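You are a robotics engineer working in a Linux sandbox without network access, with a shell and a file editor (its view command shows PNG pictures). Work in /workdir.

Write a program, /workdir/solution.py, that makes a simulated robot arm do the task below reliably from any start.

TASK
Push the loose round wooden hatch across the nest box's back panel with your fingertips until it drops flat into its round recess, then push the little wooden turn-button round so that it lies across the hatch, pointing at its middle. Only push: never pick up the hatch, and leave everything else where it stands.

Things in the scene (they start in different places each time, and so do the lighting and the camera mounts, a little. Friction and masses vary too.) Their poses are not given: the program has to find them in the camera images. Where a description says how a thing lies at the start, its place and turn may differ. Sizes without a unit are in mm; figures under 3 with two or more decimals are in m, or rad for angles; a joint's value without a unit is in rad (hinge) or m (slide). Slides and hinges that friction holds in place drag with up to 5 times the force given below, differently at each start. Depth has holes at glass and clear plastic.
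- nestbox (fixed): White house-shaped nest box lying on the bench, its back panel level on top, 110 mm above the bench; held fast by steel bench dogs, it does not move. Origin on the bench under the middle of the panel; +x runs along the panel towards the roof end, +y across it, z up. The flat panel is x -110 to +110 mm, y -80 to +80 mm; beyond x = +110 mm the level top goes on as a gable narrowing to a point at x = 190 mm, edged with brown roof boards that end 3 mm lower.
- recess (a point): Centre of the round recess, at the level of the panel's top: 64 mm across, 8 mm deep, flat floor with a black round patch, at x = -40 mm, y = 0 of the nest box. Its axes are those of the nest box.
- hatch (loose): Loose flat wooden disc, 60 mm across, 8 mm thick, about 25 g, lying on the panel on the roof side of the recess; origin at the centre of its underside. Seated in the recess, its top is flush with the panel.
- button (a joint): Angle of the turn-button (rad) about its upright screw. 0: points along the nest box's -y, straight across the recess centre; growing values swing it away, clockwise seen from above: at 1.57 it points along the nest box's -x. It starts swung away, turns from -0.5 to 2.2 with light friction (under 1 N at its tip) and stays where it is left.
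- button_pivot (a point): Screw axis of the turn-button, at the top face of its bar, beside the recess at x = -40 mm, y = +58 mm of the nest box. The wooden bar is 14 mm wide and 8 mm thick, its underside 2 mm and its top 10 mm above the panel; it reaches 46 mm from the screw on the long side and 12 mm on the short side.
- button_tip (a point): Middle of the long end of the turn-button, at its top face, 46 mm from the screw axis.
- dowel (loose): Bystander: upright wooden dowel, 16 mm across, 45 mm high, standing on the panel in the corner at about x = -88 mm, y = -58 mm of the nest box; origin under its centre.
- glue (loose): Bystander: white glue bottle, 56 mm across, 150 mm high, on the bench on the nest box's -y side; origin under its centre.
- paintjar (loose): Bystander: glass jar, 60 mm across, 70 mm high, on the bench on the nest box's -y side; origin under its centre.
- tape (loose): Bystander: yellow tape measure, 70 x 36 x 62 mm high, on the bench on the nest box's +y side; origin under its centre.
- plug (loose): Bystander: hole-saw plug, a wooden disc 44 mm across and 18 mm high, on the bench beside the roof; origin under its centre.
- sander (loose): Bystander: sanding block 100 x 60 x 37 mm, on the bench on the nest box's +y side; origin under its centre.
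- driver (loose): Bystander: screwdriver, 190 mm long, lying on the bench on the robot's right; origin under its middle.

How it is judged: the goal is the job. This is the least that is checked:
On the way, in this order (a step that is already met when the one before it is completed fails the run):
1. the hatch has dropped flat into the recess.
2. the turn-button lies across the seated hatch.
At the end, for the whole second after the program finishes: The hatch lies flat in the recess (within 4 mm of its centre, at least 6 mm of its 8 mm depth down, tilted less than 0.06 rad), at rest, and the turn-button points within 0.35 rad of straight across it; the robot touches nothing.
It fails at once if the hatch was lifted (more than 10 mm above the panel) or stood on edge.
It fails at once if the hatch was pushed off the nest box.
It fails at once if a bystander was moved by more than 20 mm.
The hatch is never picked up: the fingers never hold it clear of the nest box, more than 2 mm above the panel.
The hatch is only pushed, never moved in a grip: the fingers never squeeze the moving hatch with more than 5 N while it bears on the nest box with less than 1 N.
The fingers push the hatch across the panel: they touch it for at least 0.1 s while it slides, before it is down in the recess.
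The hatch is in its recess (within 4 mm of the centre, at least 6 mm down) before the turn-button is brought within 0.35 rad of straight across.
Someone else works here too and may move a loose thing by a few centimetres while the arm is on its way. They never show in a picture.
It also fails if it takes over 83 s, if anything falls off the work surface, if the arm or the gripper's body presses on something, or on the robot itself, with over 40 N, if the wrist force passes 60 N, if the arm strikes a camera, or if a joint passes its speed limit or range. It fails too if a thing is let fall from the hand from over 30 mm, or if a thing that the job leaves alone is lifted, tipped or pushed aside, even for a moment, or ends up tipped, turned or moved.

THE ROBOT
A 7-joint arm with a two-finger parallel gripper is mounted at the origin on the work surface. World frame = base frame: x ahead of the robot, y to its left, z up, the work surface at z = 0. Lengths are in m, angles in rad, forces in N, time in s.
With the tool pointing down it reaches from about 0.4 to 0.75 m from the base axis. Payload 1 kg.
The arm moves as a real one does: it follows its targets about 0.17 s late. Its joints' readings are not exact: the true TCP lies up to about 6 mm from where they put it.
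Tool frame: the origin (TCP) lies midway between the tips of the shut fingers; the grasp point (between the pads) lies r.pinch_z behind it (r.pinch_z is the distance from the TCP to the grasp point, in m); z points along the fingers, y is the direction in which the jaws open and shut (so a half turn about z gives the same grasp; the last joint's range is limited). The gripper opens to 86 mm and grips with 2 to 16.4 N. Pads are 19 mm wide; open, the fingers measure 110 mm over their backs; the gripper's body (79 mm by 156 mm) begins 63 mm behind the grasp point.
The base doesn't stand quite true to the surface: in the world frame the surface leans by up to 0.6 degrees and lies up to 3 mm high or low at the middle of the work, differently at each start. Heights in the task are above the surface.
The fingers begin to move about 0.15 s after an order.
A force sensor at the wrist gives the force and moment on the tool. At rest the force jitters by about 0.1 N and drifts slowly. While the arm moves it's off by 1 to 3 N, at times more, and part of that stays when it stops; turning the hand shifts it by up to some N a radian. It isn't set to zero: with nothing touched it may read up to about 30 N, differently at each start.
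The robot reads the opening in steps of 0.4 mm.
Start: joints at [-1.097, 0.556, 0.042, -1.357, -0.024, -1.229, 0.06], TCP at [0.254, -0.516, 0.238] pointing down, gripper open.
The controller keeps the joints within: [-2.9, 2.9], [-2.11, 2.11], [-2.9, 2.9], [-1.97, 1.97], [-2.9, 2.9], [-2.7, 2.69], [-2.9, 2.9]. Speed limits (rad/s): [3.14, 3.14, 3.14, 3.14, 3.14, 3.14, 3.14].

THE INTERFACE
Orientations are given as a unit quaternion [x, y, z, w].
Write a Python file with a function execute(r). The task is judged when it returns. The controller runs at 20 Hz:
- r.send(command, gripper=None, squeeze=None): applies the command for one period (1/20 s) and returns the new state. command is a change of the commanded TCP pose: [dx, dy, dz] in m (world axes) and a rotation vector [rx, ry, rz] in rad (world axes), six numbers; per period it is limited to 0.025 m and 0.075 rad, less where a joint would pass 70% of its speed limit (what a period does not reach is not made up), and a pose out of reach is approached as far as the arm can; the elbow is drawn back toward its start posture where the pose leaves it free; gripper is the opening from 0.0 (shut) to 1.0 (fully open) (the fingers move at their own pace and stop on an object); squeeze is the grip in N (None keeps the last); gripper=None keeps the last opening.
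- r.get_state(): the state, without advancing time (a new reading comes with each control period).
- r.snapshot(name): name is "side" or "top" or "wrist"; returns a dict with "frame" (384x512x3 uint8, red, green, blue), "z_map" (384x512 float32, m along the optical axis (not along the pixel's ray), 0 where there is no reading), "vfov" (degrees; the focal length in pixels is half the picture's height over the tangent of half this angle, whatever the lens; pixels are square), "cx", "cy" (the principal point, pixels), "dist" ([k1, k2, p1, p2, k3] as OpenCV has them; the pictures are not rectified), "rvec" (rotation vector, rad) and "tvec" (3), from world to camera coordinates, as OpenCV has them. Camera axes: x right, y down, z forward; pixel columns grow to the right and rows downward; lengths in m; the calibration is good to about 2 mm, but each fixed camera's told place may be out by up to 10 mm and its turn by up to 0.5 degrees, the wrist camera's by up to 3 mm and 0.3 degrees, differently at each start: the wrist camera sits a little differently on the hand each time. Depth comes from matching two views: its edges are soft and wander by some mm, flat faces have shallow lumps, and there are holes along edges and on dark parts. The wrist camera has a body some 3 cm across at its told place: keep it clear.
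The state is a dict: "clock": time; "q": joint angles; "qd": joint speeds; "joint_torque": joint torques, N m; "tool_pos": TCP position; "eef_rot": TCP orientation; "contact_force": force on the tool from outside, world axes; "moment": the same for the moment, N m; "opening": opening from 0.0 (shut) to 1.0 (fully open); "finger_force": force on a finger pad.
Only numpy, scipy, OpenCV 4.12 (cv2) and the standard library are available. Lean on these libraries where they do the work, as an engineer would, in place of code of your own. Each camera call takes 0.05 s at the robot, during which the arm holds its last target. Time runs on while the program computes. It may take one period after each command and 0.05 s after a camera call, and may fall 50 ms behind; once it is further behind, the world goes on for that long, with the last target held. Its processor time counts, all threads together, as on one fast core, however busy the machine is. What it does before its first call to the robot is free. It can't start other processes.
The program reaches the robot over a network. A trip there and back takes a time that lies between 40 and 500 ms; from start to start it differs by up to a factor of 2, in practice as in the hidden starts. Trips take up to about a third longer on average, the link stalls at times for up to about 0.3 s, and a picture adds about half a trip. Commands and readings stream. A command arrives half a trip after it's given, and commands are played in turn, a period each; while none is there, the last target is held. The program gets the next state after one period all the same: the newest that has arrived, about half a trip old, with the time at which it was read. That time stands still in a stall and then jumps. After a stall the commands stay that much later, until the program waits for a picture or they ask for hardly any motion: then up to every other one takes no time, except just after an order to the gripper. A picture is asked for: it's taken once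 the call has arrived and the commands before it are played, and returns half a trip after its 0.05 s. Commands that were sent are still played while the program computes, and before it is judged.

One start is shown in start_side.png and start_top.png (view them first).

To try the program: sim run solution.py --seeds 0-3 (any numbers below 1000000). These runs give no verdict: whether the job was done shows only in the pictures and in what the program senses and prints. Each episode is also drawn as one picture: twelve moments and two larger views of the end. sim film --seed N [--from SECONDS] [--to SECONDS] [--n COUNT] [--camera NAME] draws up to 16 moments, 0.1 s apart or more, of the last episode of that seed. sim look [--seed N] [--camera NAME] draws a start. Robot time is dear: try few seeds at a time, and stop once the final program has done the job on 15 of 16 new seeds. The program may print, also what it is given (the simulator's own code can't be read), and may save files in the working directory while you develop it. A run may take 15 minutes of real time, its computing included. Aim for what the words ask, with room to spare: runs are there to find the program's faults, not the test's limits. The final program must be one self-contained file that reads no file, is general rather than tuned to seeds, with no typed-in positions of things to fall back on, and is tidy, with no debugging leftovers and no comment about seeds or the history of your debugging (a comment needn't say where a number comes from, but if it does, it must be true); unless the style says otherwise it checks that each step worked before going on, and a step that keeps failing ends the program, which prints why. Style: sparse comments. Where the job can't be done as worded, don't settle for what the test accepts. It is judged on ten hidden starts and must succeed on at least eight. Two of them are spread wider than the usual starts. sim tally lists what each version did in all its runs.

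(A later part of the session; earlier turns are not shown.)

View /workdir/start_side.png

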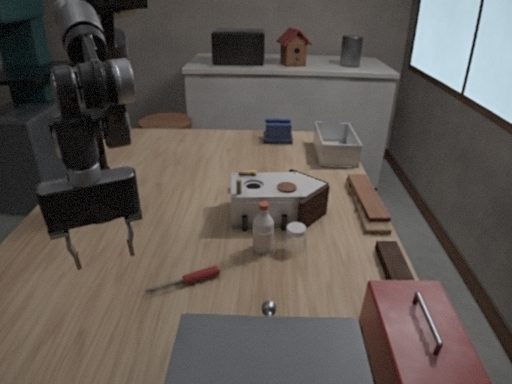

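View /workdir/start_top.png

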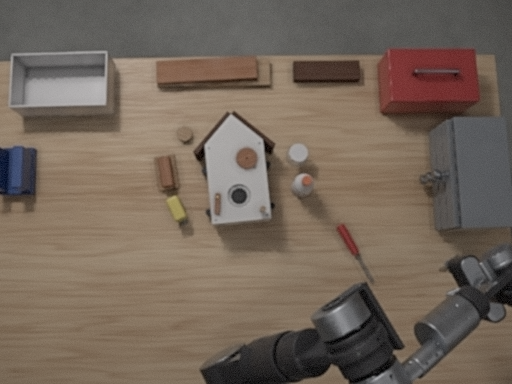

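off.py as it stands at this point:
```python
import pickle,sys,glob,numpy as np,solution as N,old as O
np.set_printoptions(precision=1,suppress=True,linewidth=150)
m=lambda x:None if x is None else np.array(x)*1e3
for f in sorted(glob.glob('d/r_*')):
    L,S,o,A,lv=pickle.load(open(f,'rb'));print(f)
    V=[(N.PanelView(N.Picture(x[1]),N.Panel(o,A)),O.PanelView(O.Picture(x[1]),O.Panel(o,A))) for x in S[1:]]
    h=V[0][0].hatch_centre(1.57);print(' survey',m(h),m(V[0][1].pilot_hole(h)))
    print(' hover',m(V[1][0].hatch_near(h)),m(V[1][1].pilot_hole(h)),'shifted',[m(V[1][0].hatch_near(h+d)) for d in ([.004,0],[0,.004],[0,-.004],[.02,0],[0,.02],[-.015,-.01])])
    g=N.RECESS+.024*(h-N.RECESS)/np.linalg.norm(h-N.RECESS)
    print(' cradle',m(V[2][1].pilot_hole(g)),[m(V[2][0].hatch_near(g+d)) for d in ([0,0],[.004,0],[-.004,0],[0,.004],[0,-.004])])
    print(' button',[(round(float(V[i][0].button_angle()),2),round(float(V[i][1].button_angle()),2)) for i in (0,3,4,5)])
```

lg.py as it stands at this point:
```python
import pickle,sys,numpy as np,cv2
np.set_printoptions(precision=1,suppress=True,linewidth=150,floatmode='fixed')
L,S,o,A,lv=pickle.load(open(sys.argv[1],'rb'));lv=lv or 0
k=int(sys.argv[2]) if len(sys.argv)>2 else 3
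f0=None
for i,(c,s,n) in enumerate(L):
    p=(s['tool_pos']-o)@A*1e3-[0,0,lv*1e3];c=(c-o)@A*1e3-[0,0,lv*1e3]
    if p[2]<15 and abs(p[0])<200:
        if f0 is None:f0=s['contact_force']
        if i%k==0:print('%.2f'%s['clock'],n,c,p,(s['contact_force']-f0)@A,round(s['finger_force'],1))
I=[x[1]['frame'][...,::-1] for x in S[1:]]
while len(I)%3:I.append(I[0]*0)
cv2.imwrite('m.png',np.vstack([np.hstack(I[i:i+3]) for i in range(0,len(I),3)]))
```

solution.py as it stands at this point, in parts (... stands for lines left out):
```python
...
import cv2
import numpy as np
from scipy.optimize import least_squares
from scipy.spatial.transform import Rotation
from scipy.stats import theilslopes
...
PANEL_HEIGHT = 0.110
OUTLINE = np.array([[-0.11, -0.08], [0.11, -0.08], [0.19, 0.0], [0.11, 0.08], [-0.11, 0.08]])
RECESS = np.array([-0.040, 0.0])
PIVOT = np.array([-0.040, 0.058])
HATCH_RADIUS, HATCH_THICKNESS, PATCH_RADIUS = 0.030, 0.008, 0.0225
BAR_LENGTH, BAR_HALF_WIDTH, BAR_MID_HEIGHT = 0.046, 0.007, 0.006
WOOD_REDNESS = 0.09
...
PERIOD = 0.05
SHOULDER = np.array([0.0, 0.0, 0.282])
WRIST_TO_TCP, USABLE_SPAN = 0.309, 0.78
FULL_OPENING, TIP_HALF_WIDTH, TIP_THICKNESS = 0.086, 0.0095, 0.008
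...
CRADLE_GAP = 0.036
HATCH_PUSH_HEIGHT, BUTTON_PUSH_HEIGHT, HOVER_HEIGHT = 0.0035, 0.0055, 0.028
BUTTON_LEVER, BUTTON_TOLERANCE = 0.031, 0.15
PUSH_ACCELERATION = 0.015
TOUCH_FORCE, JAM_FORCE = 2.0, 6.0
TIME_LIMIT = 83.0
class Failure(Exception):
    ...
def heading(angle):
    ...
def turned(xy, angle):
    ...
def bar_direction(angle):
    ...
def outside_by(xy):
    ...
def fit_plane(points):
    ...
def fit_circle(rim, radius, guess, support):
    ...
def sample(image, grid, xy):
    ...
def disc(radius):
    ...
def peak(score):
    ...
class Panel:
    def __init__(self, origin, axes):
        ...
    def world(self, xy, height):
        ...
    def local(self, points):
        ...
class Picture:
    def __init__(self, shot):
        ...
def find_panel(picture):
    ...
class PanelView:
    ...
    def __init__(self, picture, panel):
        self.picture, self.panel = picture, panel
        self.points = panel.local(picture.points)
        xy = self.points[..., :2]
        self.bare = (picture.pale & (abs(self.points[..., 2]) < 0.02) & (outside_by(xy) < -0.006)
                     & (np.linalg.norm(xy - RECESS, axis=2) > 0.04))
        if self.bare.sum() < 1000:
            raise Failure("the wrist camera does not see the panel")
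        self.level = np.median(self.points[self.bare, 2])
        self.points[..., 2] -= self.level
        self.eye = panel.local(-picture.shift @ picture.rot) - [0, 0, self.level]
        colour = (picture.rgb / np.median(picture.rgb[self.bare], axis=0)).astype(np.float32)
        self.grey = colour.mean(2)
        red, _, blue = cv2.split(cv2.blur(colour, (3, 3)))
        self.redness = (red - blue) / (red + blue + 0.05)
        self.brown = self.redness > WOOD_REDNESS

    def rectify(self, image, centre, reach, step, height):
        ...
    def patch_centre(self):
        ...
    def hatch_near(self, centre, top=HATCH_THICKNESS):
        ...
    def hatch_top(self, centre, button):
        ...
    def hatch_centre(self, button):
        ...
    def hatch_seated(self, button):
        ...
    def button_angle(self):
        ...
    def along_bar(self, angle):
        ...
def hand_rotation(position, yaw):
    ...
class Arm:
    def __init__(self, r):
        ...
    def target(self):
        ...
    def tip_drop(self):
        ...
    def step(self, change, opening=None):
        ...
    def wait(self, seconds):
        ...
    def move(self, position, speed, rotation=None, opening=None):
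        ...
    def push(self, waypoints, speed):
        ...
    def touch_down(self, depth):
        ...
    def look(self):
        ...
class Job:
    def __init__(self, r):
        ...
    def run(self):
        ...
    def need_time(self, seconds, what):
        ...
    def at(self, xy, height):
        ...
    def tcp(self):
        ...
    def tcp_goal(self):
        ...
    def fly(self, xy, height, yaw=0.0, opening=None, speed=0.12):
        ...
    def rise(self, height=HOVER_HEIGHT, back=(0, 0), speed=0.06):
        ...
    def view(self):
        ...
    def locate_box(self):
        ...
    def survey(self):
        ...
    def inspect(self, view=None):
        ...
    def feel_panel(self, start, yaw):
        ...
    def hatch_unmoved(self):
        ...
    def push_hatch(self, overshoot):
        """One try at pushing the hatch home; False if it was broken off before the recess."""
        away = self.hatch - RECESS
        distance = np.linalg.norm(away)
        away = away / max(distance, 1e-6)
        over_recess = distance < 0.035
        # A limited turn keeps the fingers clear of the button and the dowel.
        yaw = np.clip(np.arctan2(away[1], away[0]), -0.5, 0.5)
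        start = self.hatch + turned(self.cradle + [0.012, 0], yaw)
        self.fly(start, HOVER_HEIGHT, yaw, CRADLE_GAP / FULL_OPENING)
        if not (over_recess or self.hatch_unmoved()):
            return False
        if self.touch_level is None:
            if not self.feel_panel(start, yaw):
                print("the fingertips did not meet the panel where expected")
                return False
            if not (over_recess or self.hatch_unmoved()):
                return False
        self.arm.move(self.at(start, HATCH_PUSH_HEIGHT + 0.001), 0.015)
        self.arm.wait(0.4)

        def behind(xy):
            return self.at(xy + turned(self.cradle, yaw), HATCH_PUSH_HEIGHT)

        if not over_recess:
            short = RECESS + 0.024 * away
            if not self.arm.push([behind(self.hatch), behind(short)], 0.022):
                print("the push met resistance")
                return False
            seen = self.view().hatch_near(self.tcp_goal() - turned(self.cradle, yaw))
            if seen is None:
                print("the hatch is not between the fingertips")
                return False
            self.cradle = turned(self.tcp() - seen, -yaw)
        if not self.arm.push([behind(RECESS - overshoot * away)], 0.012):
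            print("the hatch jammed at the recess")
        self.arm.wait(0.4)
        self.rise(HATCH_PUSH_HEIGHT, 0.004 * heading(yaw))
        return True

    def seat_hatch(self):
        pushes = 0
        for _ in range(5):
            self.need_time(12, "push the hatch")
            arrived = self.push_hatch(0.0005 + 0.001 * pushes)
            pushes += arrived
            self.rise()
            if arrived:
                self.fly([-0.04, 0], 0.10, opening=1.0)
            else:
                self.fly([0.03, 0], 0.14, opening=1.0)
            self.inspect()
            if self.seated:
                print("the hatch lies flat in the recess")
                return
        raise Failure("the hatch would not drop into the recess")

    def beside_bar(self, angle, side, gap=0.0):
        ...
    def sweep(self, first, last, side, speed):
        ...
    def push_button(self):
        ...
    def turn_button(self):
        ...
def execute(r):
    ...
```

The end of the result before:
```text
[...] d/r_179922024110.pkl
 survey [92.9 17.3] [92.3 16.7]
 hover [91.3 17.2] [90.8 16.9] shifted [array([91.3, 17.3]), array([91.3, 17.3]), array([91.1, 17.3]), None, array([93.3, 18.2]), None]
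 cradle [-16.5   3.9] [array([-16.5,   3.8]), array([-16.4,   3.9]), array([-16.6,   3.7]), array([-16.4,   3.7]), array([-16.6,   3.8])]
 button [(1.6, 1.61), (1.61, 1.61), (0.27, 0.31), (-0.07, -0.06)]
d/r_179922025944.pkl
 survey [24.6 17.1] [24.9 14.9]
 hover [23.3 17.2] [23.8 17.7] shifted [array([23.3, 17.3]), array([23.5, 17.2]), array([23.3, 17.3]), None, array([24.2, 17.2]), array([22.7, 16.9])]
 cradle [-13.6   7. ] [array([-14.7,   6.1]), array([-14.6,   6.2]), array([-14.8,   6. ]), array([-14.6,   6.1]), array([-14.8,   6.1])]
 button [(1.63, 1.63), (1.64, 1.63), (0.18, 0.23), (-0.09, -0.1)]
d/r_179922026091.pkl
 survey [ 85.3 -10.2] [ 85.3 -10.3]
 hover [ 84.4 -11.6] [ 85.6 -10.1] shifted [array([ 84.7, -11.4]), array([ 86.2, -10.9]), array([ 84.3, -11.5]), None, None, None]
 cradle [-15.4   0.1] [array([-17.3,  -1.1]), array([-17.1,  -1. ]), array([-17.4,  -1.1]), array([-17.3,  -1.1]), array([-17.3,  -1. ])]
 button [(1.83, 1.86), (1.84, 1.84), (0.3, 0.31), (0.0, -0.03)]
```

```bash
cd /workdir; cat > v.py <<'E'
import pickle,glob,numpy as np,cv2,solution as N
O=[];O2=[]
for f in sorted(glob.glob('d/r_*')):
    L,S,o,A,lv=pickle.load(open(f,'rb'))
    v=N.PanelView(N.Picture(S[3][1]),N.Panel(o,A));c=v.hatch_near(np.array([-.016,.002]))
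    im,g=v.rectify(v.picture.rgb,c,.042,.00025,.004);im=im[...,::-1].clip(0,255).astype('u1').copy()
    r,_=v.rectify(v.redness,c,.042,.00025,.004);r=cv2.applyColorMap(((r+.1)*400).clip(0,255).astype('u1'),2)
    for i in(im,r):cv2.circle(i,(168,168),120,(0,255,0),1)
    O.append(im);O2.append(r)
cv2.imwrite('m.png',np.vstack([np.hstack(O),np.hstack(O2)]))
E
python3 v.py
```

View /workdir/m.png

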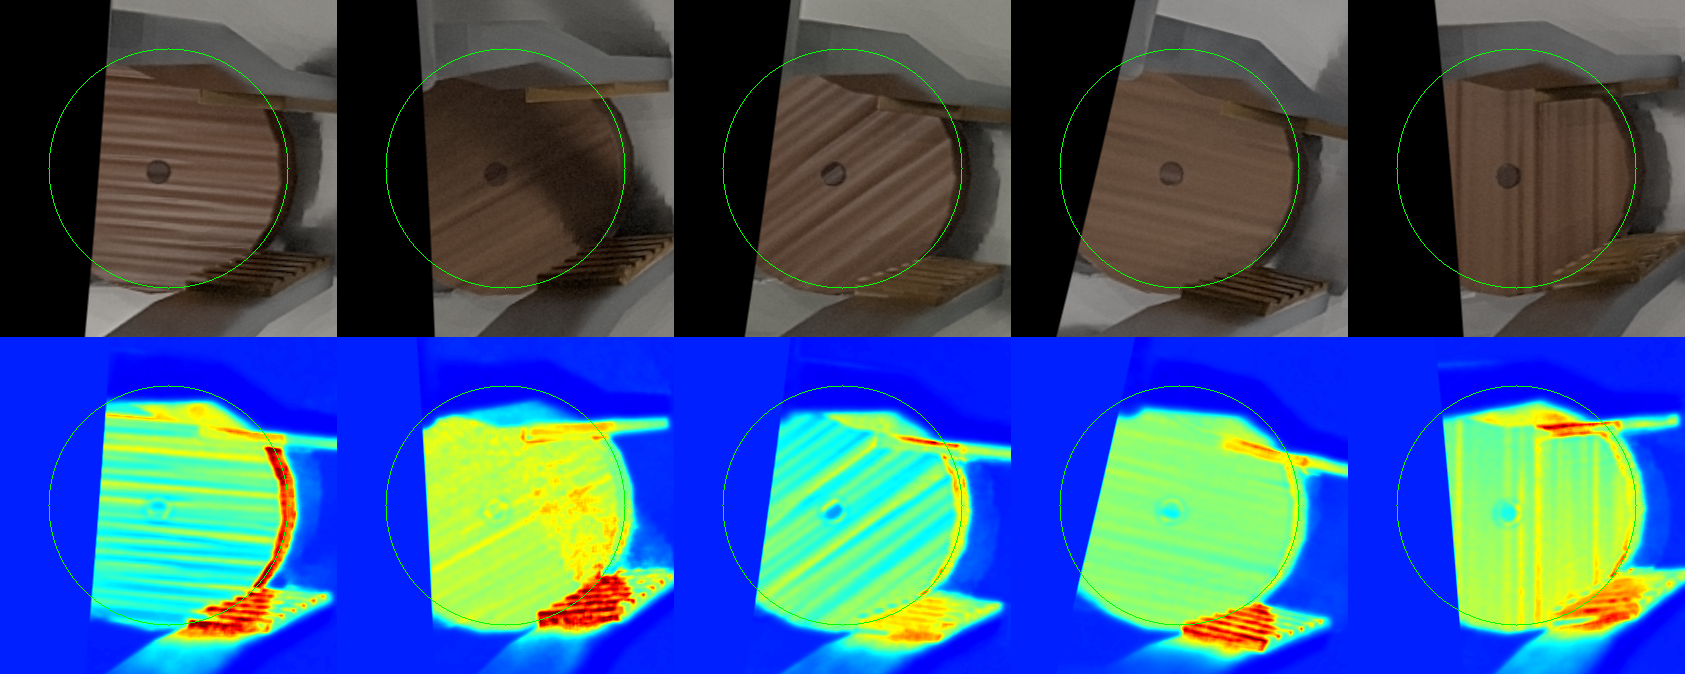

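```bash
cd /workdir; python3 - <<'E'
s=open('solution.py').read()
def rep(a,b):
    global s
    assert s.count(a)==1,a
    s=s.replace(a,b)
rep("cv2.split(cv2.blur(colour, (3, 3)))","cv2.split(colour)")
rep("self.redness = (red - blue) / (red + blue + 0.05)","self.redness = cv2.blur((red - blue) / (red + blue + 0.05), (3, 3))")
rep("0.0005 + 0.001 * pushes","0.0007 + 0.001 * pushes")
open('solution.py','w').write(s)
E
python3 off.py | grep -v hover
cat > fault.txt <<'E'

_ph=Job.push_hatch; _n=[0]
def _bad(self,o):
    _n[0]+=1
    if _n[0]==1:
        self.hatch=self.hatch+[0.0,0.025]; return _ph(self,o)
    return _ph(self,-0.006 if _n[0]==2 else o)
Job.push_hatch=_bad
E
cat solution.py wrap.txt fault.txt > devf.py; sim run devf.py --seeds 10
cat > fault2.txt <<'E'

_pp=Arm.push; _n=[0]
def _bad(self,w,s):
    if s==0.012 and _n[0]==0:
        _n[0]=1; w=[w[0]+_R[0].job.panel.axes[:,1]*0.005]
    return _pp(self,w,s)
Arm.push=_bad
E
cat solution.py wrap.txt fault2.txt > devf2.py; sim run devf2.py --seeds 19
```

```text
d/r_179922017409.pkl
 survey [65.9  8.1] [65.5  8.5]
 cradle [-16.3   2.5] [array([-16.9,   1.9]), array([-16.8,   2.1]), array([-17.1,   1.9]), array([-16.9,   2. ]), array([-17. ,   1.9])]
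 button [(1.62, 1.63), (1.62, 1.63), (0.29, 0.32), (-0.02, -0.03)]
d/r_179922022016.pkl
 survey [34.7 -4.8] [34.8 -4.2]
 cradle [-14.2  -1.3] [array([-14.9,  -1.2]), array([-14.8,  -1.2]), array([-15. ,  -1.3]), array([-14.9,  -1.3]), array([-14.9,  -1.2])]
 button [(1.52, 1.52), (1.52, 1.51), (0.23, 0.27), (-0.06, -0.06)]
d/r_179922024110.pkl
 survey [92.8 17.3] [92.3 16.7]
 cradle [-16.5   3.9] [array([-16.5,   3.8]), array([-16.4,   3.9]), array([-16.6,   3.7]), array([-16.4,   3.8]), array([-16.6,   3.8])]
 button [(1.6, 1.61), (1.61, 1.61), (0.27, 0.31), (-0.07, -0.06)]
d/r_179922025944.pkl
 survey [24.6 17.2] [24.9 14.9]
 cradle [-13.6   7. ] [array([-14.6,   6.1]), array([-14.6,   6.3]), array([-14.8,   6. ]), array([-14.6,   6.1]), array([-14.7,   6.2])]
 button [(1.64, 1.63), (1.64, 1.63), (0.18, 0.23), (-0.09, -0.1)]
d/r_179922026091.pkl
 survey [ 85.2 -10.2] [ 85.3 -10.3]
 cradle [-15.4   0.1] [array([-17.2,  -1. ]), array([-17.1,  -1. ]), array([-17.4,  -1.1]), array([-17.3,  -1.1]), array([-17.2,  -0.9])]
 button [(1.83, 1.86), (1.84, 1.84), (0.29, 0.31), (-0.01, -0.03)]
seed 10: ran (43.24 s, 0.71 s of it while the program computed)
  peaks (forces smoothed over 0.04 s; joint_speed as a share of its limit): {'wrist_N': 8.72, 'joint_speed': 0.17}
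  printed:
    the hatch is no longer where it was
    the hatch lies flat in the recess
    the turn-button lies across the hatch (-0.03 rad)
    4.0 patch_centre [-39.53   0.1 ] | 4.1 button_angle 1.42 | 4.1 hatch_top nan | 4.1 hatch_top [ 7.91 10.26] | 4.1 hatch_near [116.69  -9.11] | 6.5 hatch_near nan | 9.2 button_angle 1.42 | 9.2 hatch_top nan | 9.2 hatch_top [ 7.9  11.14] | 9.2 hatch_near [116.74  -9.2 ] | 11.7 hatch_near [115.72 -10.45] | 16.7 hatch_near [114.98 -10.13] | 26.2 hatch_near [-17.17   0.74] | 30.9 button_angle 1.42 | 30.9 hatch_top [-0.28  1.46] | 38.0 button_angle 0.3 | 41.8 button_angle -0.03 | 41.8 hatch_top [-0.25  0.46]
    level 0.00021835094301983618 cradle [34.86055106 -2.07219525] box [ 0.516 -0.081  0.111] -0.43
    d/r_179922037227.pkl
    per stage minz/maxpad [(2, 27.8, 0.0), (3, 27.6, 0.0), (4, 28.1, 0.0), (5, -0.1, 4.1), (6, 0.5, 0.0), (7, 3.0, 0.0), (8, 3.2, 1.2), (9, 4.7, 1.2)]
seed 10 drawn, picture: /workdir/pics/film_8_10.png
1 run
seed 19: ran (35.53 s, 0.62 s of it while the program computed)
  peaks (forces smoothed over 0.04 s; joint_speed as a share of its limit): {'wrist_N': 9.78, 'joint_speed': 0.2}
  printed:
    the hatch lies flat in the recess
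    the turn-button lies across the hatch (-0.03 rad)
    5.0 patch_centre [-40.86  -9.5 ] | 5.0 button_angle 1.62 | 5.0 hatch_top nan | 5.0 hatch_top [8.16 2.48] | 5.0 hatch_near [29.17  6.05] | 6.9 hatch_near [27.94  4.56] | 12.0 hatch_near [27.79  4.56] | 17.6 hatch_near [-16.23   3.97] | 22.9 button_angle 1.62 | 22.9 hatch_top [-0.01  1.45] | 30.3 button_angle 0.28 | 34.1 button_angle -0.03 | 34.1 hatch_top [-0.01  3.4 ]
    level -0.00018876833001845017 cradle [33.51450864 -1.93377437] box [0.481 0.181 0.112] -0.52
    d/r_179922039108.pkl
    per stage minz/maxpad [(2, 28.8, 0.0), (3, -0.1, 4.7), (4, 1.3, 0.0), (5, 3.0, 2.1), (6, 2.6, 0.7), (7, 5.3, 0.5)]
seed 19 drawn, picture: /workdir/pics/film_9_19.png
1 run
```

```bash
cd /workdir; python3 lg.py d/r_179922037227.pkl 3 | awk '$2==6' | head -32;  python3 lg.py d/r_179922037227.pkl 4 | awk '$2==7'; sim film --seed 10 --from 26.5 --to 29.5 --n 16 --camera wrist
```

```text
17.64 6 [162.2 -11.9   4.5] [164.3 -11.3  12.1] [-0.2 -0.3 -0.3] 0.0
17.80 6 [162.2 -11.9   4.5] [162.9 -11.4   6.8] [ 0.2 -0.1 -0.3] 0.0
17.94 6 [162.2 -11.9   4.5] [162.6 -11.4   5.2] [ 0.3 -0.4 -0.2] 0.0
18.09 6 [161.9 -11.9   4.5] [162.5 -11.4   4.7] [ 0.1 -0.3 -0.2] 0.0
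18.24 6 [161.4 -11.8   4.4] [162.4 -11.5   4.6] [ 0.1 -0.5 -0.2] 0.0
18.39 6 [160.5 -11.8   4.4] [162.3 -11.5   4.4] [ 0.1 -0.2 -0.2] 0.0
18.54 6 [159.3 -11.7   4.3] [161.8 -12.1   3.9] [ 0.0 -0.5 -0.4] 0.0
18.69 6 [157.7 -11.6   4.1] [161.1 -13.1   3.0] [ 0.0 -0.4 -0.3] 0.0
18.83 6 [155.8 -11.5   4.0] [159.7 -12.1   1.7] [ 0.1 -0.3 -0.7] 0.0
18.99 6 [153.5 -11.4   3.8] [157.8 -12.6   0.7] [-0.1 -0.4 -0.8] 0.0
19.14 6 [151.0 -11.2   3.6] [157.0 -11.9   2.9] [-0.2 -0.2 -0.5] 0.0
19.29 6 [148.1 -11.0   3.5] [154.9 -11.5   3.5] [-0.2 -0.1 -0.0] 0.0
19.43 6 [144.8 -10.8   3.5] [152.7 -11.3   3.6] [ 0.1 -0.3  0.1] 0.0
19.58 6 [141.5 -10.7   3.5] [150.1 -11.2   3.6] [ 0.2 -0.2 -0.3] 0.0
19.74 6 [138.2 -10.5   3.5] [146.9 -10.9   3.6] [-0.0 -0.0 -0.6] 0.0
19.89 6 [134.9 -10.3   3.5] [143.7 -10.7   3.7] [ 0.1 -0.4 -0.1] 0.0
20.04 6 [131.6 -10.1   3.5] [140.4 -10.5   3.6] [ 0.2 -0.6 -0.4] 0.0
20.19 6 [128.4  -9.9   3.5] [137.1 -10.3   3.6] [ 0.4 -0.4 -0.1] 0.0
20.34 6 [125.1  -9.7   3.5] [133.8 -10.1   3.6] [ 0.5 -0.0 -0.5] 0.0
20.48 6 [121.8  -9.5   3.5] [130.7  -9.9   3.6] [ 0.5 -0.3 -0.0] 0.0
20.63 6 [118.5  -9.3   3.5] [127.4  -9.8   3.6] [ 0.3 -0.5 -0.4] 0.0
20.79 6 [115.2  -9.1   3.5] [123.9  -9.5   3.6] [ 0.5 -0.5 -0.5] 0.0
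20.94 6 [111.9  -8.9   3.5] [120.6  -9.4   3.6] [ 0.5 -0.4 -0.1] 0.0
21.09 6 [108.6  -8.7   3.5] [117.3  -9.1   3.6] [-0.0 -0.1  0.2] 0.0
21.24 6 [105.3  -8.5   3.5] [114.0  -9.0   3.6] [ 0.1 -0.5 -0.2] 0.0
21.39 6 [102.0  -8.3   3.5] [110.7  -8.8   3.6] [ 0.1 -0.4 -0.4] 0.0
21.54 6 [98.7 -8.1  3.5] [107.4  -8.6   3.6] [ 0.5  0.1 -0.5] 0.0
21.69 6 [95.4 -7.9  3.5] [104.1  -8.3   3.6] [ 0.0  0.1 -0.7] 0.0
21.84 6 [92.1 -7.8  3.5] [100.8  -8.2   3.6] [ 0.5 -0.3 -0.5] 0.0
21.99 6 [88.8 -7.6  3.5] [97.6 -8.0  3.6] [ 0.2 -0.6 -0.2] 0.0
22.14 6 [85.5 -7.4  3.5] [94.2 -7.8  3.6] [ 0.6 -0.5 -0.1] 0.0
22.29 6 [82.2 -7.2  3.5] [90.9 -7.6  3.6] [ 0.7 -0.3  0.0] 0.0
26.45 7 [17.1 -3.4  3.5] [17.5 -3.3  3.6] [ 0.1 -0.4 -0.4] 0.0
26.65 7 [16.1 -3.5  3.5] [17.5 -3.4  3.6] [ 0.2 -0.2 -0.3] 0.0
26.85 7 [14.5 -3.6  3.5] [17.3 -3.3  3.5] [ 0.2 -0.4 -0.5] 0.0
27.05 7 [12.4 -3.7  3.5] [15.8 -3.4  3.2] [ 0.1 -0.5 -0.3] 0.0
27.25 7 [10.0 -3.9  3.5] [14.4 -3.5  3.5] [ 0.3 -0.1 -0.5] 0.0
27.45 7 [ 7.6 -4.0  3.5] [12.3 -3.7  3.5] [-0.0 -0.1 -0.2] 0.0
27.65 7 [ 5.2 -4.2  3.5] [ 9.9 -3.8  3.6] [ 0.0 -0.2 -0.2] 0.0
27.84 7 [ 2.8 -4.3  3.5] [ 7.6 -3.9  3.5] [ 0.3 -0.4 -0.2] 0.0
28.05 7 [ 0.7 -4.5  3.5] [ 5.2 -4.1  3.5] [ 0.4 -0.3 -0.3] 0.0
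28.25 7 [ 0.7 -4.5  3.5] [ 2.8 -4.3  3.5] [ 0.3 -0.1  0.2] 0.0
28.45 7 [ 0.7 -4.5  3.5] [ 0.9 -4.4  3.5] [ 0.3 -0.2 -0.2] 0.0
28.65 7 [ 3.6 -4.6  3.5] [ 0.8 -4.4  3.5] [ 0.2 -0.1 -0.3] 0.0
28.85 7 [ 4.7 -4.7  6.6] [ 0.7 -4.5  3.5] [ 0.2 -0.2 -0.3] 0.0
29.05 7 [ 4.7 -4.7 21.6] [ 1.7 -4.2  4.3] [ 0.5 -0.2 -1.0] 0.0
29.25 7 [ 4.1 -4.6 28.9] [ 2.9 -3.6  7.4] [-0.1 -0.2 -0.7] 0.0
picture: /workdir/pics/part_0_10.png
```

View /workdir/pics/part_0_10.png

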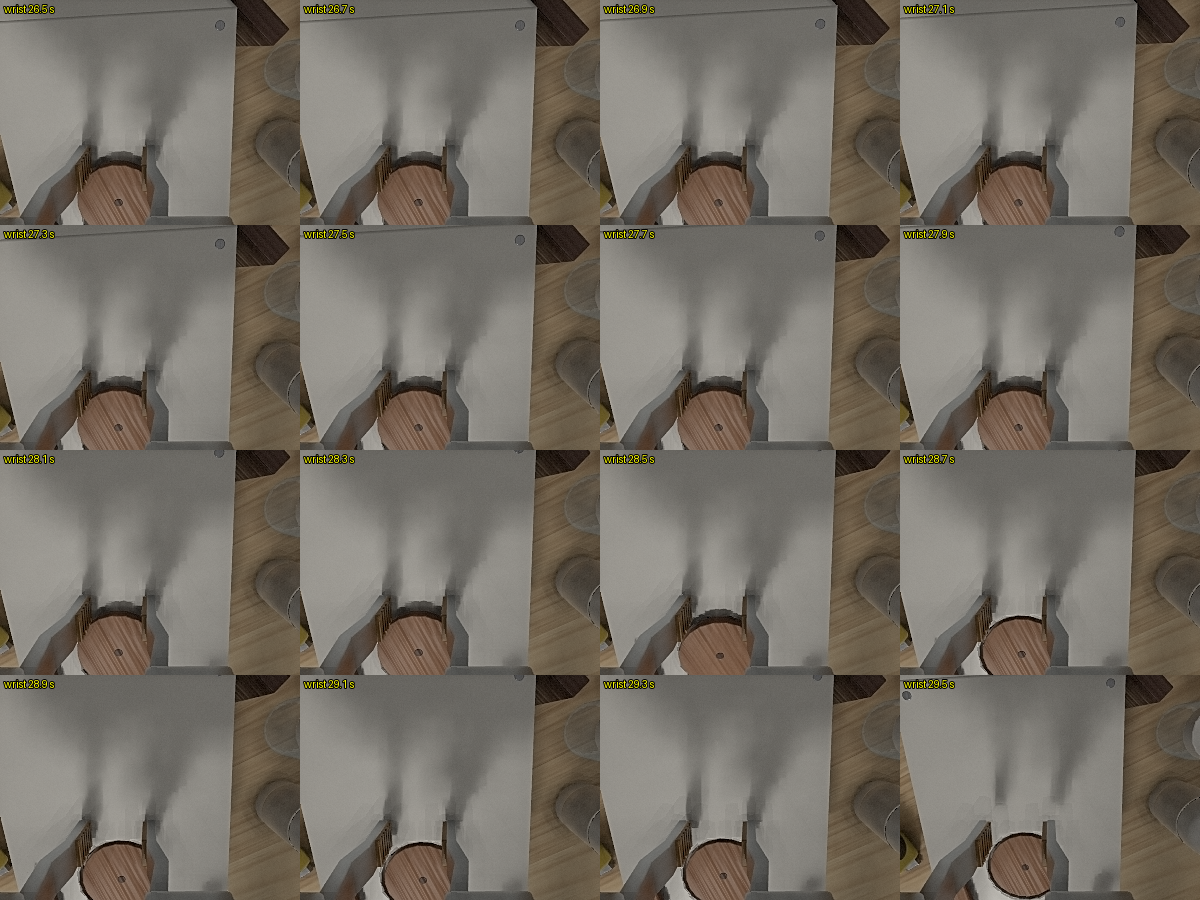

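```bash
cd /workdir; python3 - <<'E'
s=open('solution.py').read()
def rep(a,b):
    global s
    assert s.count(a)==1,a
    s=s.replace(a,b)
rep('''        self.arm.move(self.at(start, HATCH_PUSH_HEIGHT + 0.001), 0.015)
''','''        # Joint friction dips the fingertips as a push begins, so they glide down to the hatch.
        self.arm.move(self.at(start, HATCH_PUSH_HEIGHT + 0.003), 0.015)
''')
rep("[0.012, 0]","[0.014, 0]")
a=s.index("        if not over_recess:\n");b=s.index("        self.arm.wait(0.4)\n        self.rise(HATCH")
s=s[:a]+'''        path = [behind(self.hatch)]
        if not over_recess:
            short = RECESS + 0.024 * away
            seen = self.view().hatch_near(short) if self.arm.push(path + [behind(short)], 0.022) else None
            if seen is None or np.linalg.norm(seen - short) > 0.007:
                print("the hatch did not follow the fingertips")
                self.touch_level = None
                return False
            self.cradle = turned(self.tcp() - seen, -yaw)
            path = []
        if not self.arm.push(path + [behind(RECESS - overshoot * away)], 0.012):
            print("the hatch jammed at the recess")
'''+s[b:]
rep('''                print("the hatch lies flat in the recess")
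                return
''','''                print("the hatch lies flat in the recess")
                return
            if arrived:
                print("the hatch has not dropped flat")
''')
open('solution.py','w').write(s)
E
cat > fault.txt <<'E'

_ph=Job.push_hatch; _n=[0,0]
def _bad(self,o):
    _n[0]+=1
    return _ph(self,-0.012 if _n[0]==1 else o)
Job.push_hatch=_bad
_sw=Job.sweep
def _bs(self,a,b,side,sp):
    _n[1]+=1
    return _sw(self,a,b-(0.3 if _n[1]==2 else 0),side,sp)
Job.sweep=_bs
E
cat solution.py wrap.txt fault.txt > devf.py; sim run devf.py --seeds 14
```

```text
seed 14: ran (53.88 s, 0.92 s of it while the program computed)
  peaks (forces smoothed over 0.04 s; joint_speed as a share of its limit): {'wrist_N': 7.54, 'joint_speed': 0.16}
  printed:
    the hatch has not dropped flat
    the hatch lies flat in the recess
    the turn-button lies across the hatch (+0.00 rad)
    4.7 patch_centre [-45.26 -11.21] | 4.8 button_angle 1.78 | 4.8 hatch_top nan | 4.8 hatch_top [7.89 4.58] | 4.8 hatch_near [ 59.66 -16.25] | 6.8 hatch_near [ 58.75 -17.74] | 12.3 hatch_near [ 58.09 -17.38] | 19.1 hatch_near [-16.88  -4.65] | 23.4 button_angle 1.78 | 23.4 hatch_top [ 7.25 36.11] | 23.4 hatch_top [ 7.68 28.8 ] | 23.4 hatch_near [-27.92  -0.68] | 31.6 button_angle 1.78 | 31.6 hatch_top [-0.27  4.11] | 39.3 button_angle 0.27 | 43.7 button_angle -0.31 | 43.7 hatch_top [-0.22  0.52] | 48.6 button_angle nan | 52.5 button_angle 0.0 | 52.5 hatch_top [-0.27  0.98]
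    level -0.0019350888738509432 cradle [33.90033115  0.63184116] box [0.628 0.009 0.113] 0.44
    d/r_179922044458.pkl
    per stage minz/maxpad [(2, 30.4, 0.0), (3, -0.1, 3.6), (4, 1.5, 0.0), (5, 3.2, 0.0), (6, 2.3, 0.0), (7, 4.6, 1.0), (8, 4.6, 0.9), (9, 2.4, 0.7), (10, 5.5, 0.8)]
seed 14 drawn, picture: /workdir/pics/film_10_14.png
1 run
```

```bash
cd /workdir; sed -n '330,520p' solution.py; sim run solution.py --seeds 100-107
```

```text
            covered += pace * PERIOD
            point = np.array([np.interp(covered, length, axis) for axis in path.T])
            self.step(np.r_[point - self.target, 0, 0, 0])
            strained = strained + 1 if np.linalg.norm(self.state["contact_force"] - unloaded) > JAM_FORCE else 0
            if strained >= 2:
                return False
        return True

    def touch_down(self, depth):
        """Creep down until the fingertips feel something; the TCP there, or None."""
        lifts, goal = [self.wait(0.2)[2]], self.target[2] - depth
        while self.target[2] > goal:
            self.step(np.array([0, 0, -0.005 * PERIOD, 0, 0, 0]))
            lifts.append(self.state["contact_force"][2])
            if min(lifts[-2:]) - np.median(lifts[-30:]) > TOUCH_FORCE:
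                return np.array(self.state["tool_pos"])
        return None

    def look(self):
        """A wrist picture with the arm at rest."""
        self.wait(0.5)
        shot = self.r.snapshot("wrist")
        self.state = self.r.get_state()
        self.offsets.append(self.state["tool_pos"] - self.command)
        self.offset = np.median(self.offsets, axis=0)
        return Picture(shot)


class Job:
    def __init__(self, r):
        self.r, self.arm = r, Arm(r)
        self.panel = self.hatch = self.button = None
        self.seated = False
        self.touch_level = None
        # From the hatch's centre to the TCP while both fingertips bear on its rim, in hand axes.
        self.cradle = np.array([TIP_HALF_WIDTH + np.sqrt(HATCH_RADIUS ** 2 - (CRADLE_GAP / 2) ** 2), 0])

    def run(self):
        self.locate_box()
        self.survey()
        self.seat_hatch()
        self.turn_button()

    def need_time(self, seconds, what):
        if self.arm.state["clock"] + seconds > TIME_LIMIT:
            raise Failure(f"no time left to {what}")

    def at(self, xy, height):
        """TCP position that puts the fingertips at a height above the panel."""
        return self.panel.world(xy, height + (self.touch_level or 0) + self.arm.tip_drop)

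    def tcp(self):
        return self.panel.local(self.arm.state["tool_pos"])[:2]

    def tcp_goal(self):
        return self.panel.local(self.arm.target)[:2]

    def fly(self, xy, height, yaw=0.0, opening=None, speed=0.12):
        rotation = hand_rotation(self.panel.world(xy, height), self.panel.yaw + yaw)
        self.arm.move(self.at(xy, height), speed, rotation, opening)

    def rise(self, height=HOVER_HEIGHT, back=(0, 0), speed=0.06):
        self.arm.move(self.at(self.tcp_goal() + back, height), speed)

    def view(self):
        return PanelView(self.arm.look(), self.panel)

    def locate_box(self):
        for _ in range(3):
            self.panel = find_panel(Picture(self.r.snapshot("top")))
            if self.panel is not None:
                break
        else:
            raise Failure("the nest box is not in the top picture")
        self.fly([0.03, 0], 0.14, opening=1.0, speed=0.22)
        self.arm.wait(0.3)

    def survey(self):
        """Tie the panel frame to the wrist camera, and find the button and the hatch in it."""
        for _ in range(3):
            view = self.view()
            slope_x, slope_y, height = fit_plane(view.points[view.bare])
            tilt = Rotation.from_rotvec([slope_y, -slope_x, 0]).as_matrix()
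            levelled = Panel(self.panel.world([0, 0], height + view.level), self.panel.axes @ tilt)
            patch = PanelView(view.picture, levelled).patch_centre()
            if patch is not None:
                self.panel = Panel(levelled.world(patch - RECESS, 0), levelled.axes)
                self.inspect(PanelView(view.picture, self.panel))
                return
        raise Failure("the recess was not found")

    def inspect(self, view=None):
        for _ in range(3):
            view = view or self.view()
            self.button = view.button_angle()
            if self.button is not None:
                self.seated = view.hatch_seated(self.button)
                self.hatch = RECESS if self.seated else view.hatch_centre(self.button)
                if self.hatch is not None:
                    return
            view = None
        raise Failure(f"the {'turn-button' if self.button is None else 'hatch'} was not found")

    def feel_panel(self, start, yaw):
        """Measure the panel's height with the fingertips; False if they did not meet it."""
        tips = start + turned([[0, CRADLE_GAP / 2], [0, -CRADLE_GAP / 2]], yaw)
        spot = start if outside_by(tips).min() < 0 else (self.hatch + RECESS) / 2
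        self.arm.move(self.at(spot, HOVER_HEIGHT), 0.1)
        self.arm.move(self.at(spot, 0.008), 0.04)
        self.arm.wait(0.3)
        contact = self.arm.touch_down(0.019)
        level = np.inf if contact is None else self.panel.local(contact)[2] - self.arm.tip_drop
        if abs(level) < 0.006:
            self.touch_level = level
        self.rise(0.016, speed=0.1)
        self.arm.move(self.at(start, 0.016), 0.1)
        return self.touch_level is not None

    def hatch_unmoved(self):
        seen = self.view().hatch_near(self.hatch)
        if seen is not None and np.linalg.norm(seen - self.hatch) < 0.005:
            return True
        print("the hatch is no longer where it was")
        return False

    def push_hatch(self, overshoot):
        """One try at pushing the hatch home; False if it was broken off before the recess."""
        away = self.hatch - RECESS
        distance = np.linalg.norm(away)
        away = away / max(distance, 1e-6)
        over_recess = distance < 0.035
        # A limited turn keeps the fingers clear of the button and the dowel.
        yaw = np.clip(np.arctan2(away[1], away[0]), -0.5, 0.5)
        start = self.hatch + turned(self.cradle + [0.014, 0], yaw)
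        self.fly(start, HOVER_HEIGHT, yaw, CRADLE_GAP / FULL_OPENING)
        if not (over_recess or self.hatch_unmoved()):
            return False
        if self.touch_level is None:
            if not self.feel_panel(start, yaw):
                print("the fingertips did not meet the panel where expected")
                return False
            if not (over_recess or self.hatch_unmoved()):
                return False
        # Joint friction dips the fingertips as a push begins, so they glide down to the hatch.
        self.arm.move(self.at(start, HATCH_PUSH_HEIGHT + 0.003), 0.015)
        self.arm.wait(0.4)

        def behind(xy):
            return self.at(xy + turned(self.cradle, yaw), HATCH_PUSH_HEIGHT)

        path = [behind(self.hatch)]
        if not over_recess:
            short = RECESS + 0.024 * away
            seen = self.view().hatch_near(short) if self.arm.push(path + [behind(short)], 0.022) else None
            if seen is None or np.linalg.norm(seen - short) > 0.007:
                print("the hatch did not follow the fingertips")
                self.touch_level = None
                return False
            self.cradle = turned(self.tcp() - seen, -yaw)
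            path = []
        if not self.arm.push(path + [behind(RECESS - overshoot * away)], 0.012):
            print("the hatch jammed at the recess")
        self.arm.wait(0.4)
        self.rise(HATCH_PUSH_HEIGHT, 0.004 * heading(yaw))
        return True

    def seat_hatch(self):
        pushes = 0
        for _ in range(5):
            self.need_time(12, "push the hatch")
            arrived = self.push_hatch(0.0007 + 0.001 * pushes)
            pushes += arrived
            self.rise()
            if arrived:
                self.fly([-0.04, 0], 0.10, opening=1.0)
            else:
                self.fly([0.03, 0], 0.14, opening=1.0)
            self.inspect()
            if self.seated:
                print("the hatch lies flat in the recess")
                return
            if arrived:
                print("the hatch has not dropped flat")
        raise Failure("the hatch would not drop into the recess")

    def beside_bar(self, angle, side, gap=0.0):
        """Where the shut fingertips bear on one side of the bar when it stands at `angle`."""
        normal = side * bar_direction(angle + np.pi / 2)
        standoff = BAR_HALF_WIDTH + abs(normal) @ [TIP_HALF_WIDTH, TIP_THICKNESS] + gap
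        return PIVOT + BUTTON_LEVER * bar_direction(angle) + standoff * normal

seed 100: ran (37.18 s, 0.56 s of it while the program computed)
  peaks (forces smoothed over 0.04 s; joint_speed as a share of its limit): {'wrist_N': 8.93, 'joint_speed': 0.2}
  printed:
    the hatch lies flat in the recess
    the turn-button lies across the hatch (+0.00 rad)
seed 101: ran (36.21 s, 0.59 s of it while the program computed)
  peaks (forces smoothed over 0.04 s; joint_speed as a share of its limit): {'wrist_N': 7.21, 'joint_speed': 0.15}
  printed:
    the hatch lies flat in the recess
    the turn-button lies across the hatch (+0.00 rad)
seed 102: ran (34.41 s, 0.58 s of it while the program computed)
  peaks (forces smoothed over 0.04 s; joint_speed as a share of its limit): {'wrist_N': 8.29, 'joint_speed': 0.2}
  printed:
    the hatch lies flat in the recess
    the turn-button lies across the hatch (+0.00 rad)
seed 103: ran (36.1 s, 0.53 s of it while the program computed)
  peaks (forces smoothed over 0.04 s; joint_speed as a share of its limit): {'wrist_N': 8.26, 'joint_speed': 0.17}
  printed:
    the hatch lies flat in the recess
    the turn-button lies across the hatch (+0.01 rad)
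seed 104: ran (36.12 s, 0.57 s of it while the program computed)
  peaks (forces smoothed over 0.04 s; joint_speed as a share of its limit): {'wrist_N': 9.18, 'joint_speed': 0.18}
  printed:
    the hatch lies flat in the recess
    the turn-button lies across the hatch (-0.04 rad)
seed 105: ran (37.13 s, 0.53 s of it while the program computed)
  peaks (forces smoothed over 0.04 s; joint_speed as a share of its limit): {'wrist_N': 8.46, 'joint_speed': 0.17}
  printed:
    the hatch lies flat in the recess
    the turn-button lies across the hatch (+0.01 rad)
seed 106: ran (35.43 s, 0.55 s of it while the program computed)
  peaks (forces smoothed over 0.04 s; joint_speed as a share of its limit): {'wrist_N': 7.95, 'joint_speed': 0.15}
  printed:
    the hatch lies flat in the recess
    the turn-button lies across the hatch (+0.01 rad)
seed 107: ran (36.13 s, 0.6 s of it while the program computed)
  peaks (forces smoothed over 0.04 s; joint_speed as a share of its limit): {'wrist_N': 6.95, 'joint_speed': 0.14}
  printed:
    the hatch lies flat in the recess
    the turn-button lies across the hatch (-0.02 rad)
seed 100 drawn, picture: /workdir/pics/film_18_100.png
seed 101 drawn, picture: /workdir/pics/film_18_101.png
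seed 102 drawn, picture: /workdir/pics/film_18_102.png
seed 103 drawn, picture: /workdir/pics/film_18_103.png
seed 104 drawn, picture: /workdir/pics/film_18_104.png
seed 105 drawn, picture: /workdir/pics/film_18_105.png
seed 106 drawn, picture: /workdir/pics/film_18_106.png
seed 107 drawn, picture: /workdir/pics/film_18_107.png
8 run
```

```bash
cd /workdir; sim run solution.py --seeds 108-115 | grep -v drawn; python3 - <<'E'
import cv2,glob,numpy as np
F=[cv2.imread(glob.glob(f'pics/film_*_{s}.png')[0]) for s in range(100,116)]
W=[cv2.resize(f[675:,:600],(400,300),interpolation=cv2.INTER_AREA) for f in F]
cv2.imwrite('m.png',np.vstack([np.hstack(W[i:i+4]) for i in range(0,16,4)]))
S=[np.hstack([cv2.resize(f[y+75:y+185,x+70:x+240],None,fx=1.3,fy=1.3) for x,y in((0,0),(900,450))]) for f in F]
cv2.imwrite('m2.png',np.vstack([np.hstack(S[i:i+4]) for i in range(0,16,4)]))
E
sim tally
```

View /workdir/m.png

View /workdir/m2.png

```text
seed 108: ran (37.76 s, 0.55 s of it while the program computed)
  peaks (forces smoothed over 0.04 s; joint_speed as a share of its limit): {'wrist_N': 9.37, 'joint_speed': 0.18}
  printed:
    the hatch lies flat in the recess
    the turn-button lies across the hatch (+0.00 rad)
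seed 109: ran (36.58 s, 0.62 s of it while the program computed)
  peaks (forces smoothed over 0.04 s; joint_speed as a share of its limit): {'wrist_N': 8.58, 'joint_speed': 0.17}
  printed:
    the hatch lies flat in the recess
    the turn-button lies across the hatch (+0.01 rad)
seed 110: ran (38.03 s, 0.55 s of it while the program computed)
  peaks (forces smoothed over 0.04 s; joint_speed as a share of its limit): {'wrist_N': 9.28, 'joint_speed': 0.17}
  printed:
    the hatch lies flat in the recess
    the turn-button lies across the hatch (-0.01 rad)
seed 111: ran (34.35 s, 0.64 s of it while the program computed)
  peaks (forces smoothed over 0.04 s; joint_speed as a share of its limit): {'wrist_N': 7.29, 'joint_speed': 0.16}
  printed:
    the hatch lies flat in the recess
    the turn-button lies across the hatch (+0.00 rad)
seed 112: ran (36.84 s, 0.42 s of it while the program computed)
  peaks (forces smoothed over 0.04 s; joint_speed as a share of its limit): {'wrist_N': 8.01, 'joint_speed': 0.2}
  printed:
    the hatch lies flat in the recess
    the turn-button lies across the hatch (+0.00 rad)
seed 113: ran (36.02 s, 0.58 s of it while the program computed)
  peaks (forces smoothed over 0.04 s; joint_speed as a share of its limit): {'wrist_N': 8.62, 'joint_speed': 0.17}
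  printed:
    the hatch lies flat in the recess
    the turn-button lies across the hatch (+0.00 rad)
seed 114: ran (36.22 s, 0.5 s of it while the program computed)
  peaks (forces smoothed over 0.04 s; joint_speed as a share of its limit): {'wrist_N': 8.08, 'joint_speed': 0.14}
  printed:
    the hatch lies flat in the recess
    the turn-button lies across the hatch (+0.00 rad)
seed 115: ran (37.52 s, 0.54 s of it while the program computed)
  peaks (forces smoothed over 0.04 s; joint_speed as a share of its limit): {'wrist_N': 7.89, 'joint_speed': 0.17}
  printed:
    the hatch lies flat in the recess
    the turn-button lies across the hatch (-0.03 rad)
8 run
version 1, probe0.py: 1 runs, on seeds 0; peak wrist force 0 N, highest fall 0 mm, largest shift of a thing to be left alone 0 mm
version 2, probe1.py: 1 runs, on seeds 0; peak wrist force 10 N, highest fall 0 mm, largest shift of a thing to be left alone 0 mm
version 3, dev.py: 1 runs, on seeds 0; peak wrist force 10 N, highest fall 1 mm, largest shift of a thing to be left alone 0 mm
version 4, dev.py: 4 runs, on seeds 3,8,17-18; peak wrist force 10 N, highest fall 1 mm, largest shift of a thing to be left alone 0 mm
version 5, devf.py: 1 runs, on seeds 10; peak wrist force 9 N, highest fall 0 mm, largest shift of a thing to be left alone 0 mm
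version 6, devf2.py: 1 runs, on seeds 19; peak wrist force 10 N, highest fall 1 mm, largest shift of a thing to be left alone 0 mm
version 7, devf.py: 1 runs, on seeds 14; peak wrist force 8 N, highest fall 0 mm, largest shift of a thing to be left alone 0 mm
version 8, solution.py as it stands: 16 runs, on seeds 100-115; peak wrist force 9 N, highest fall 1 mm, largest shift of a thing to be left alone 0 mm
```

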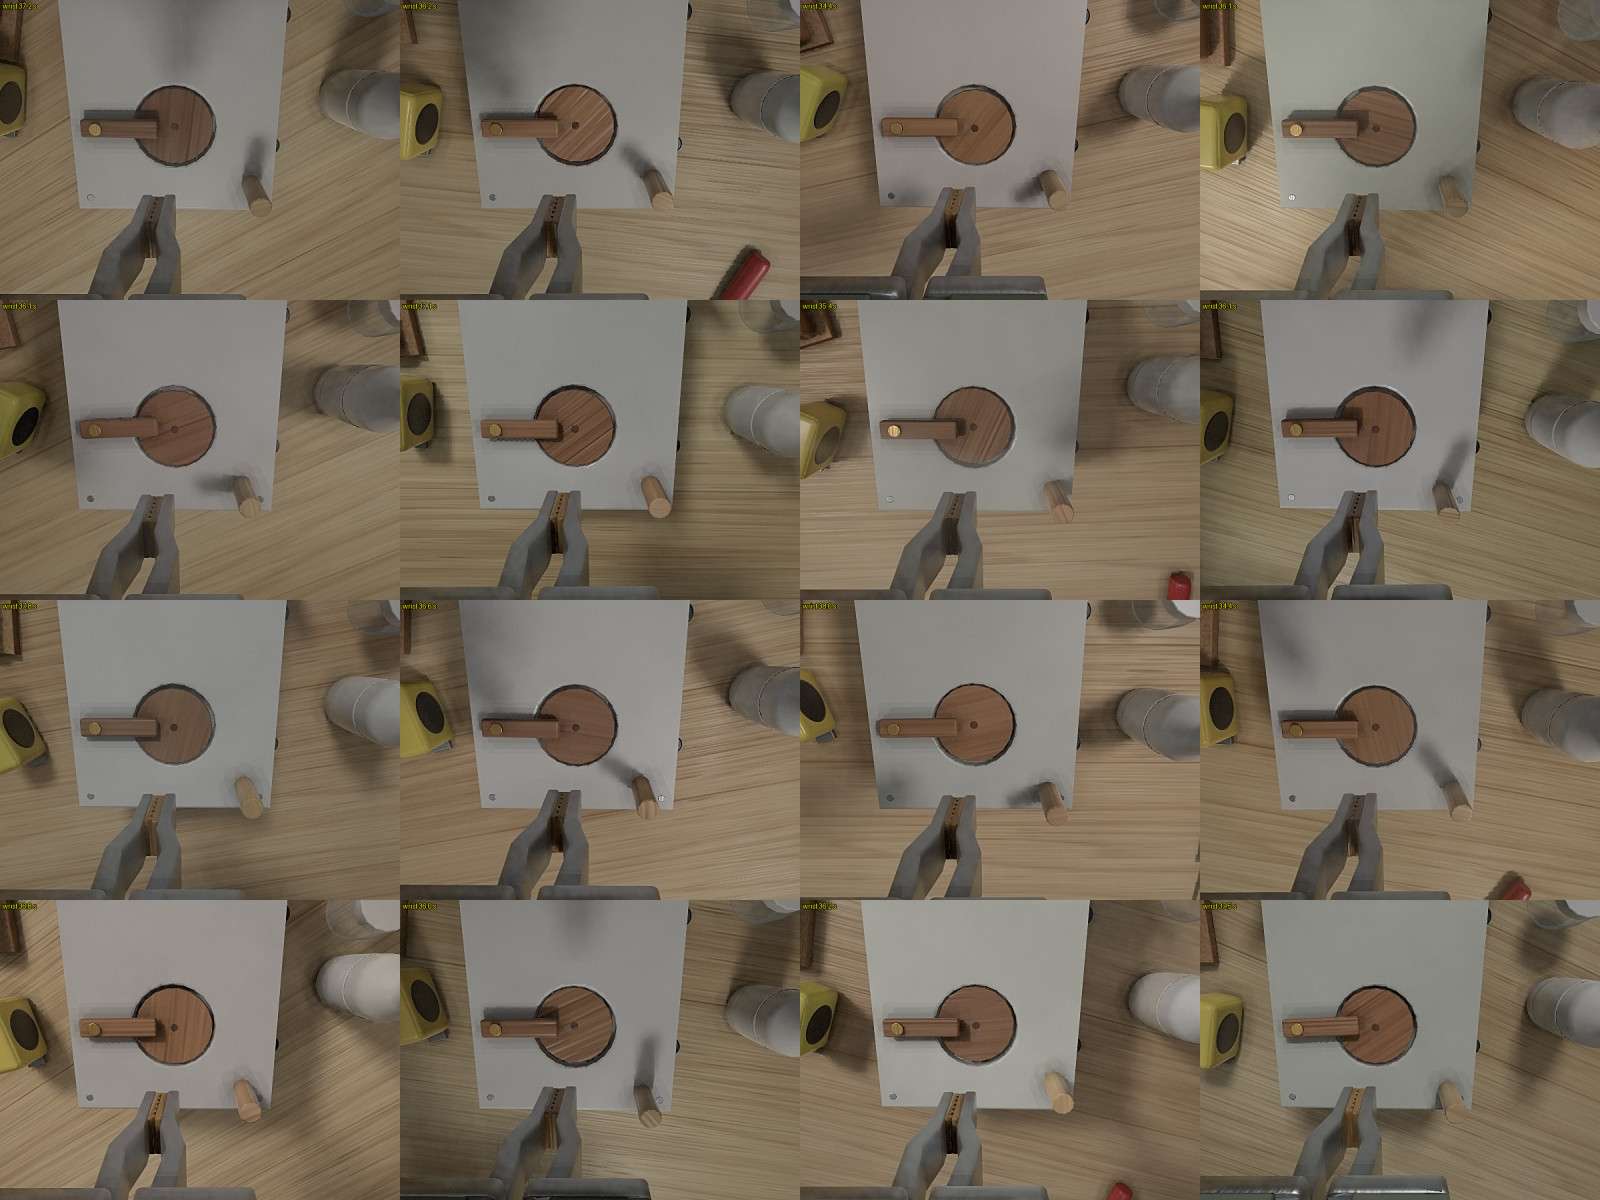

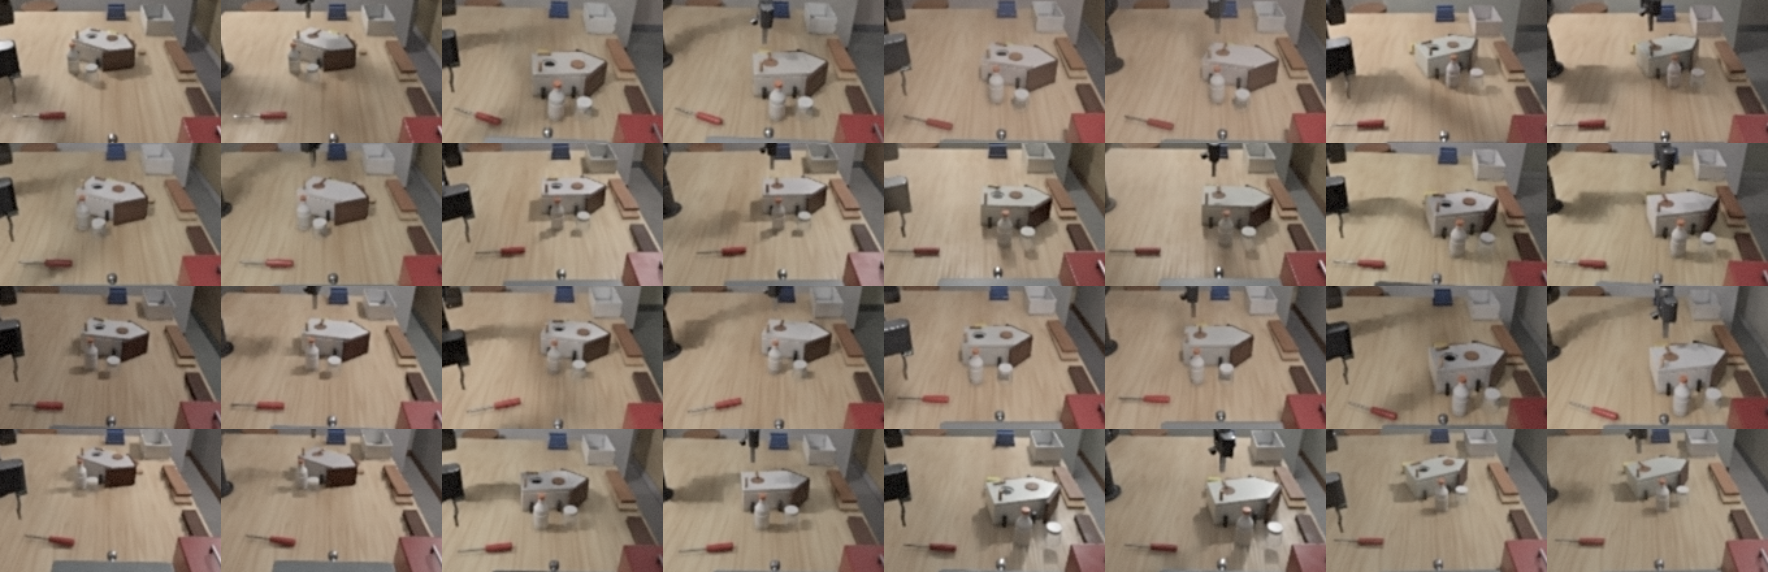

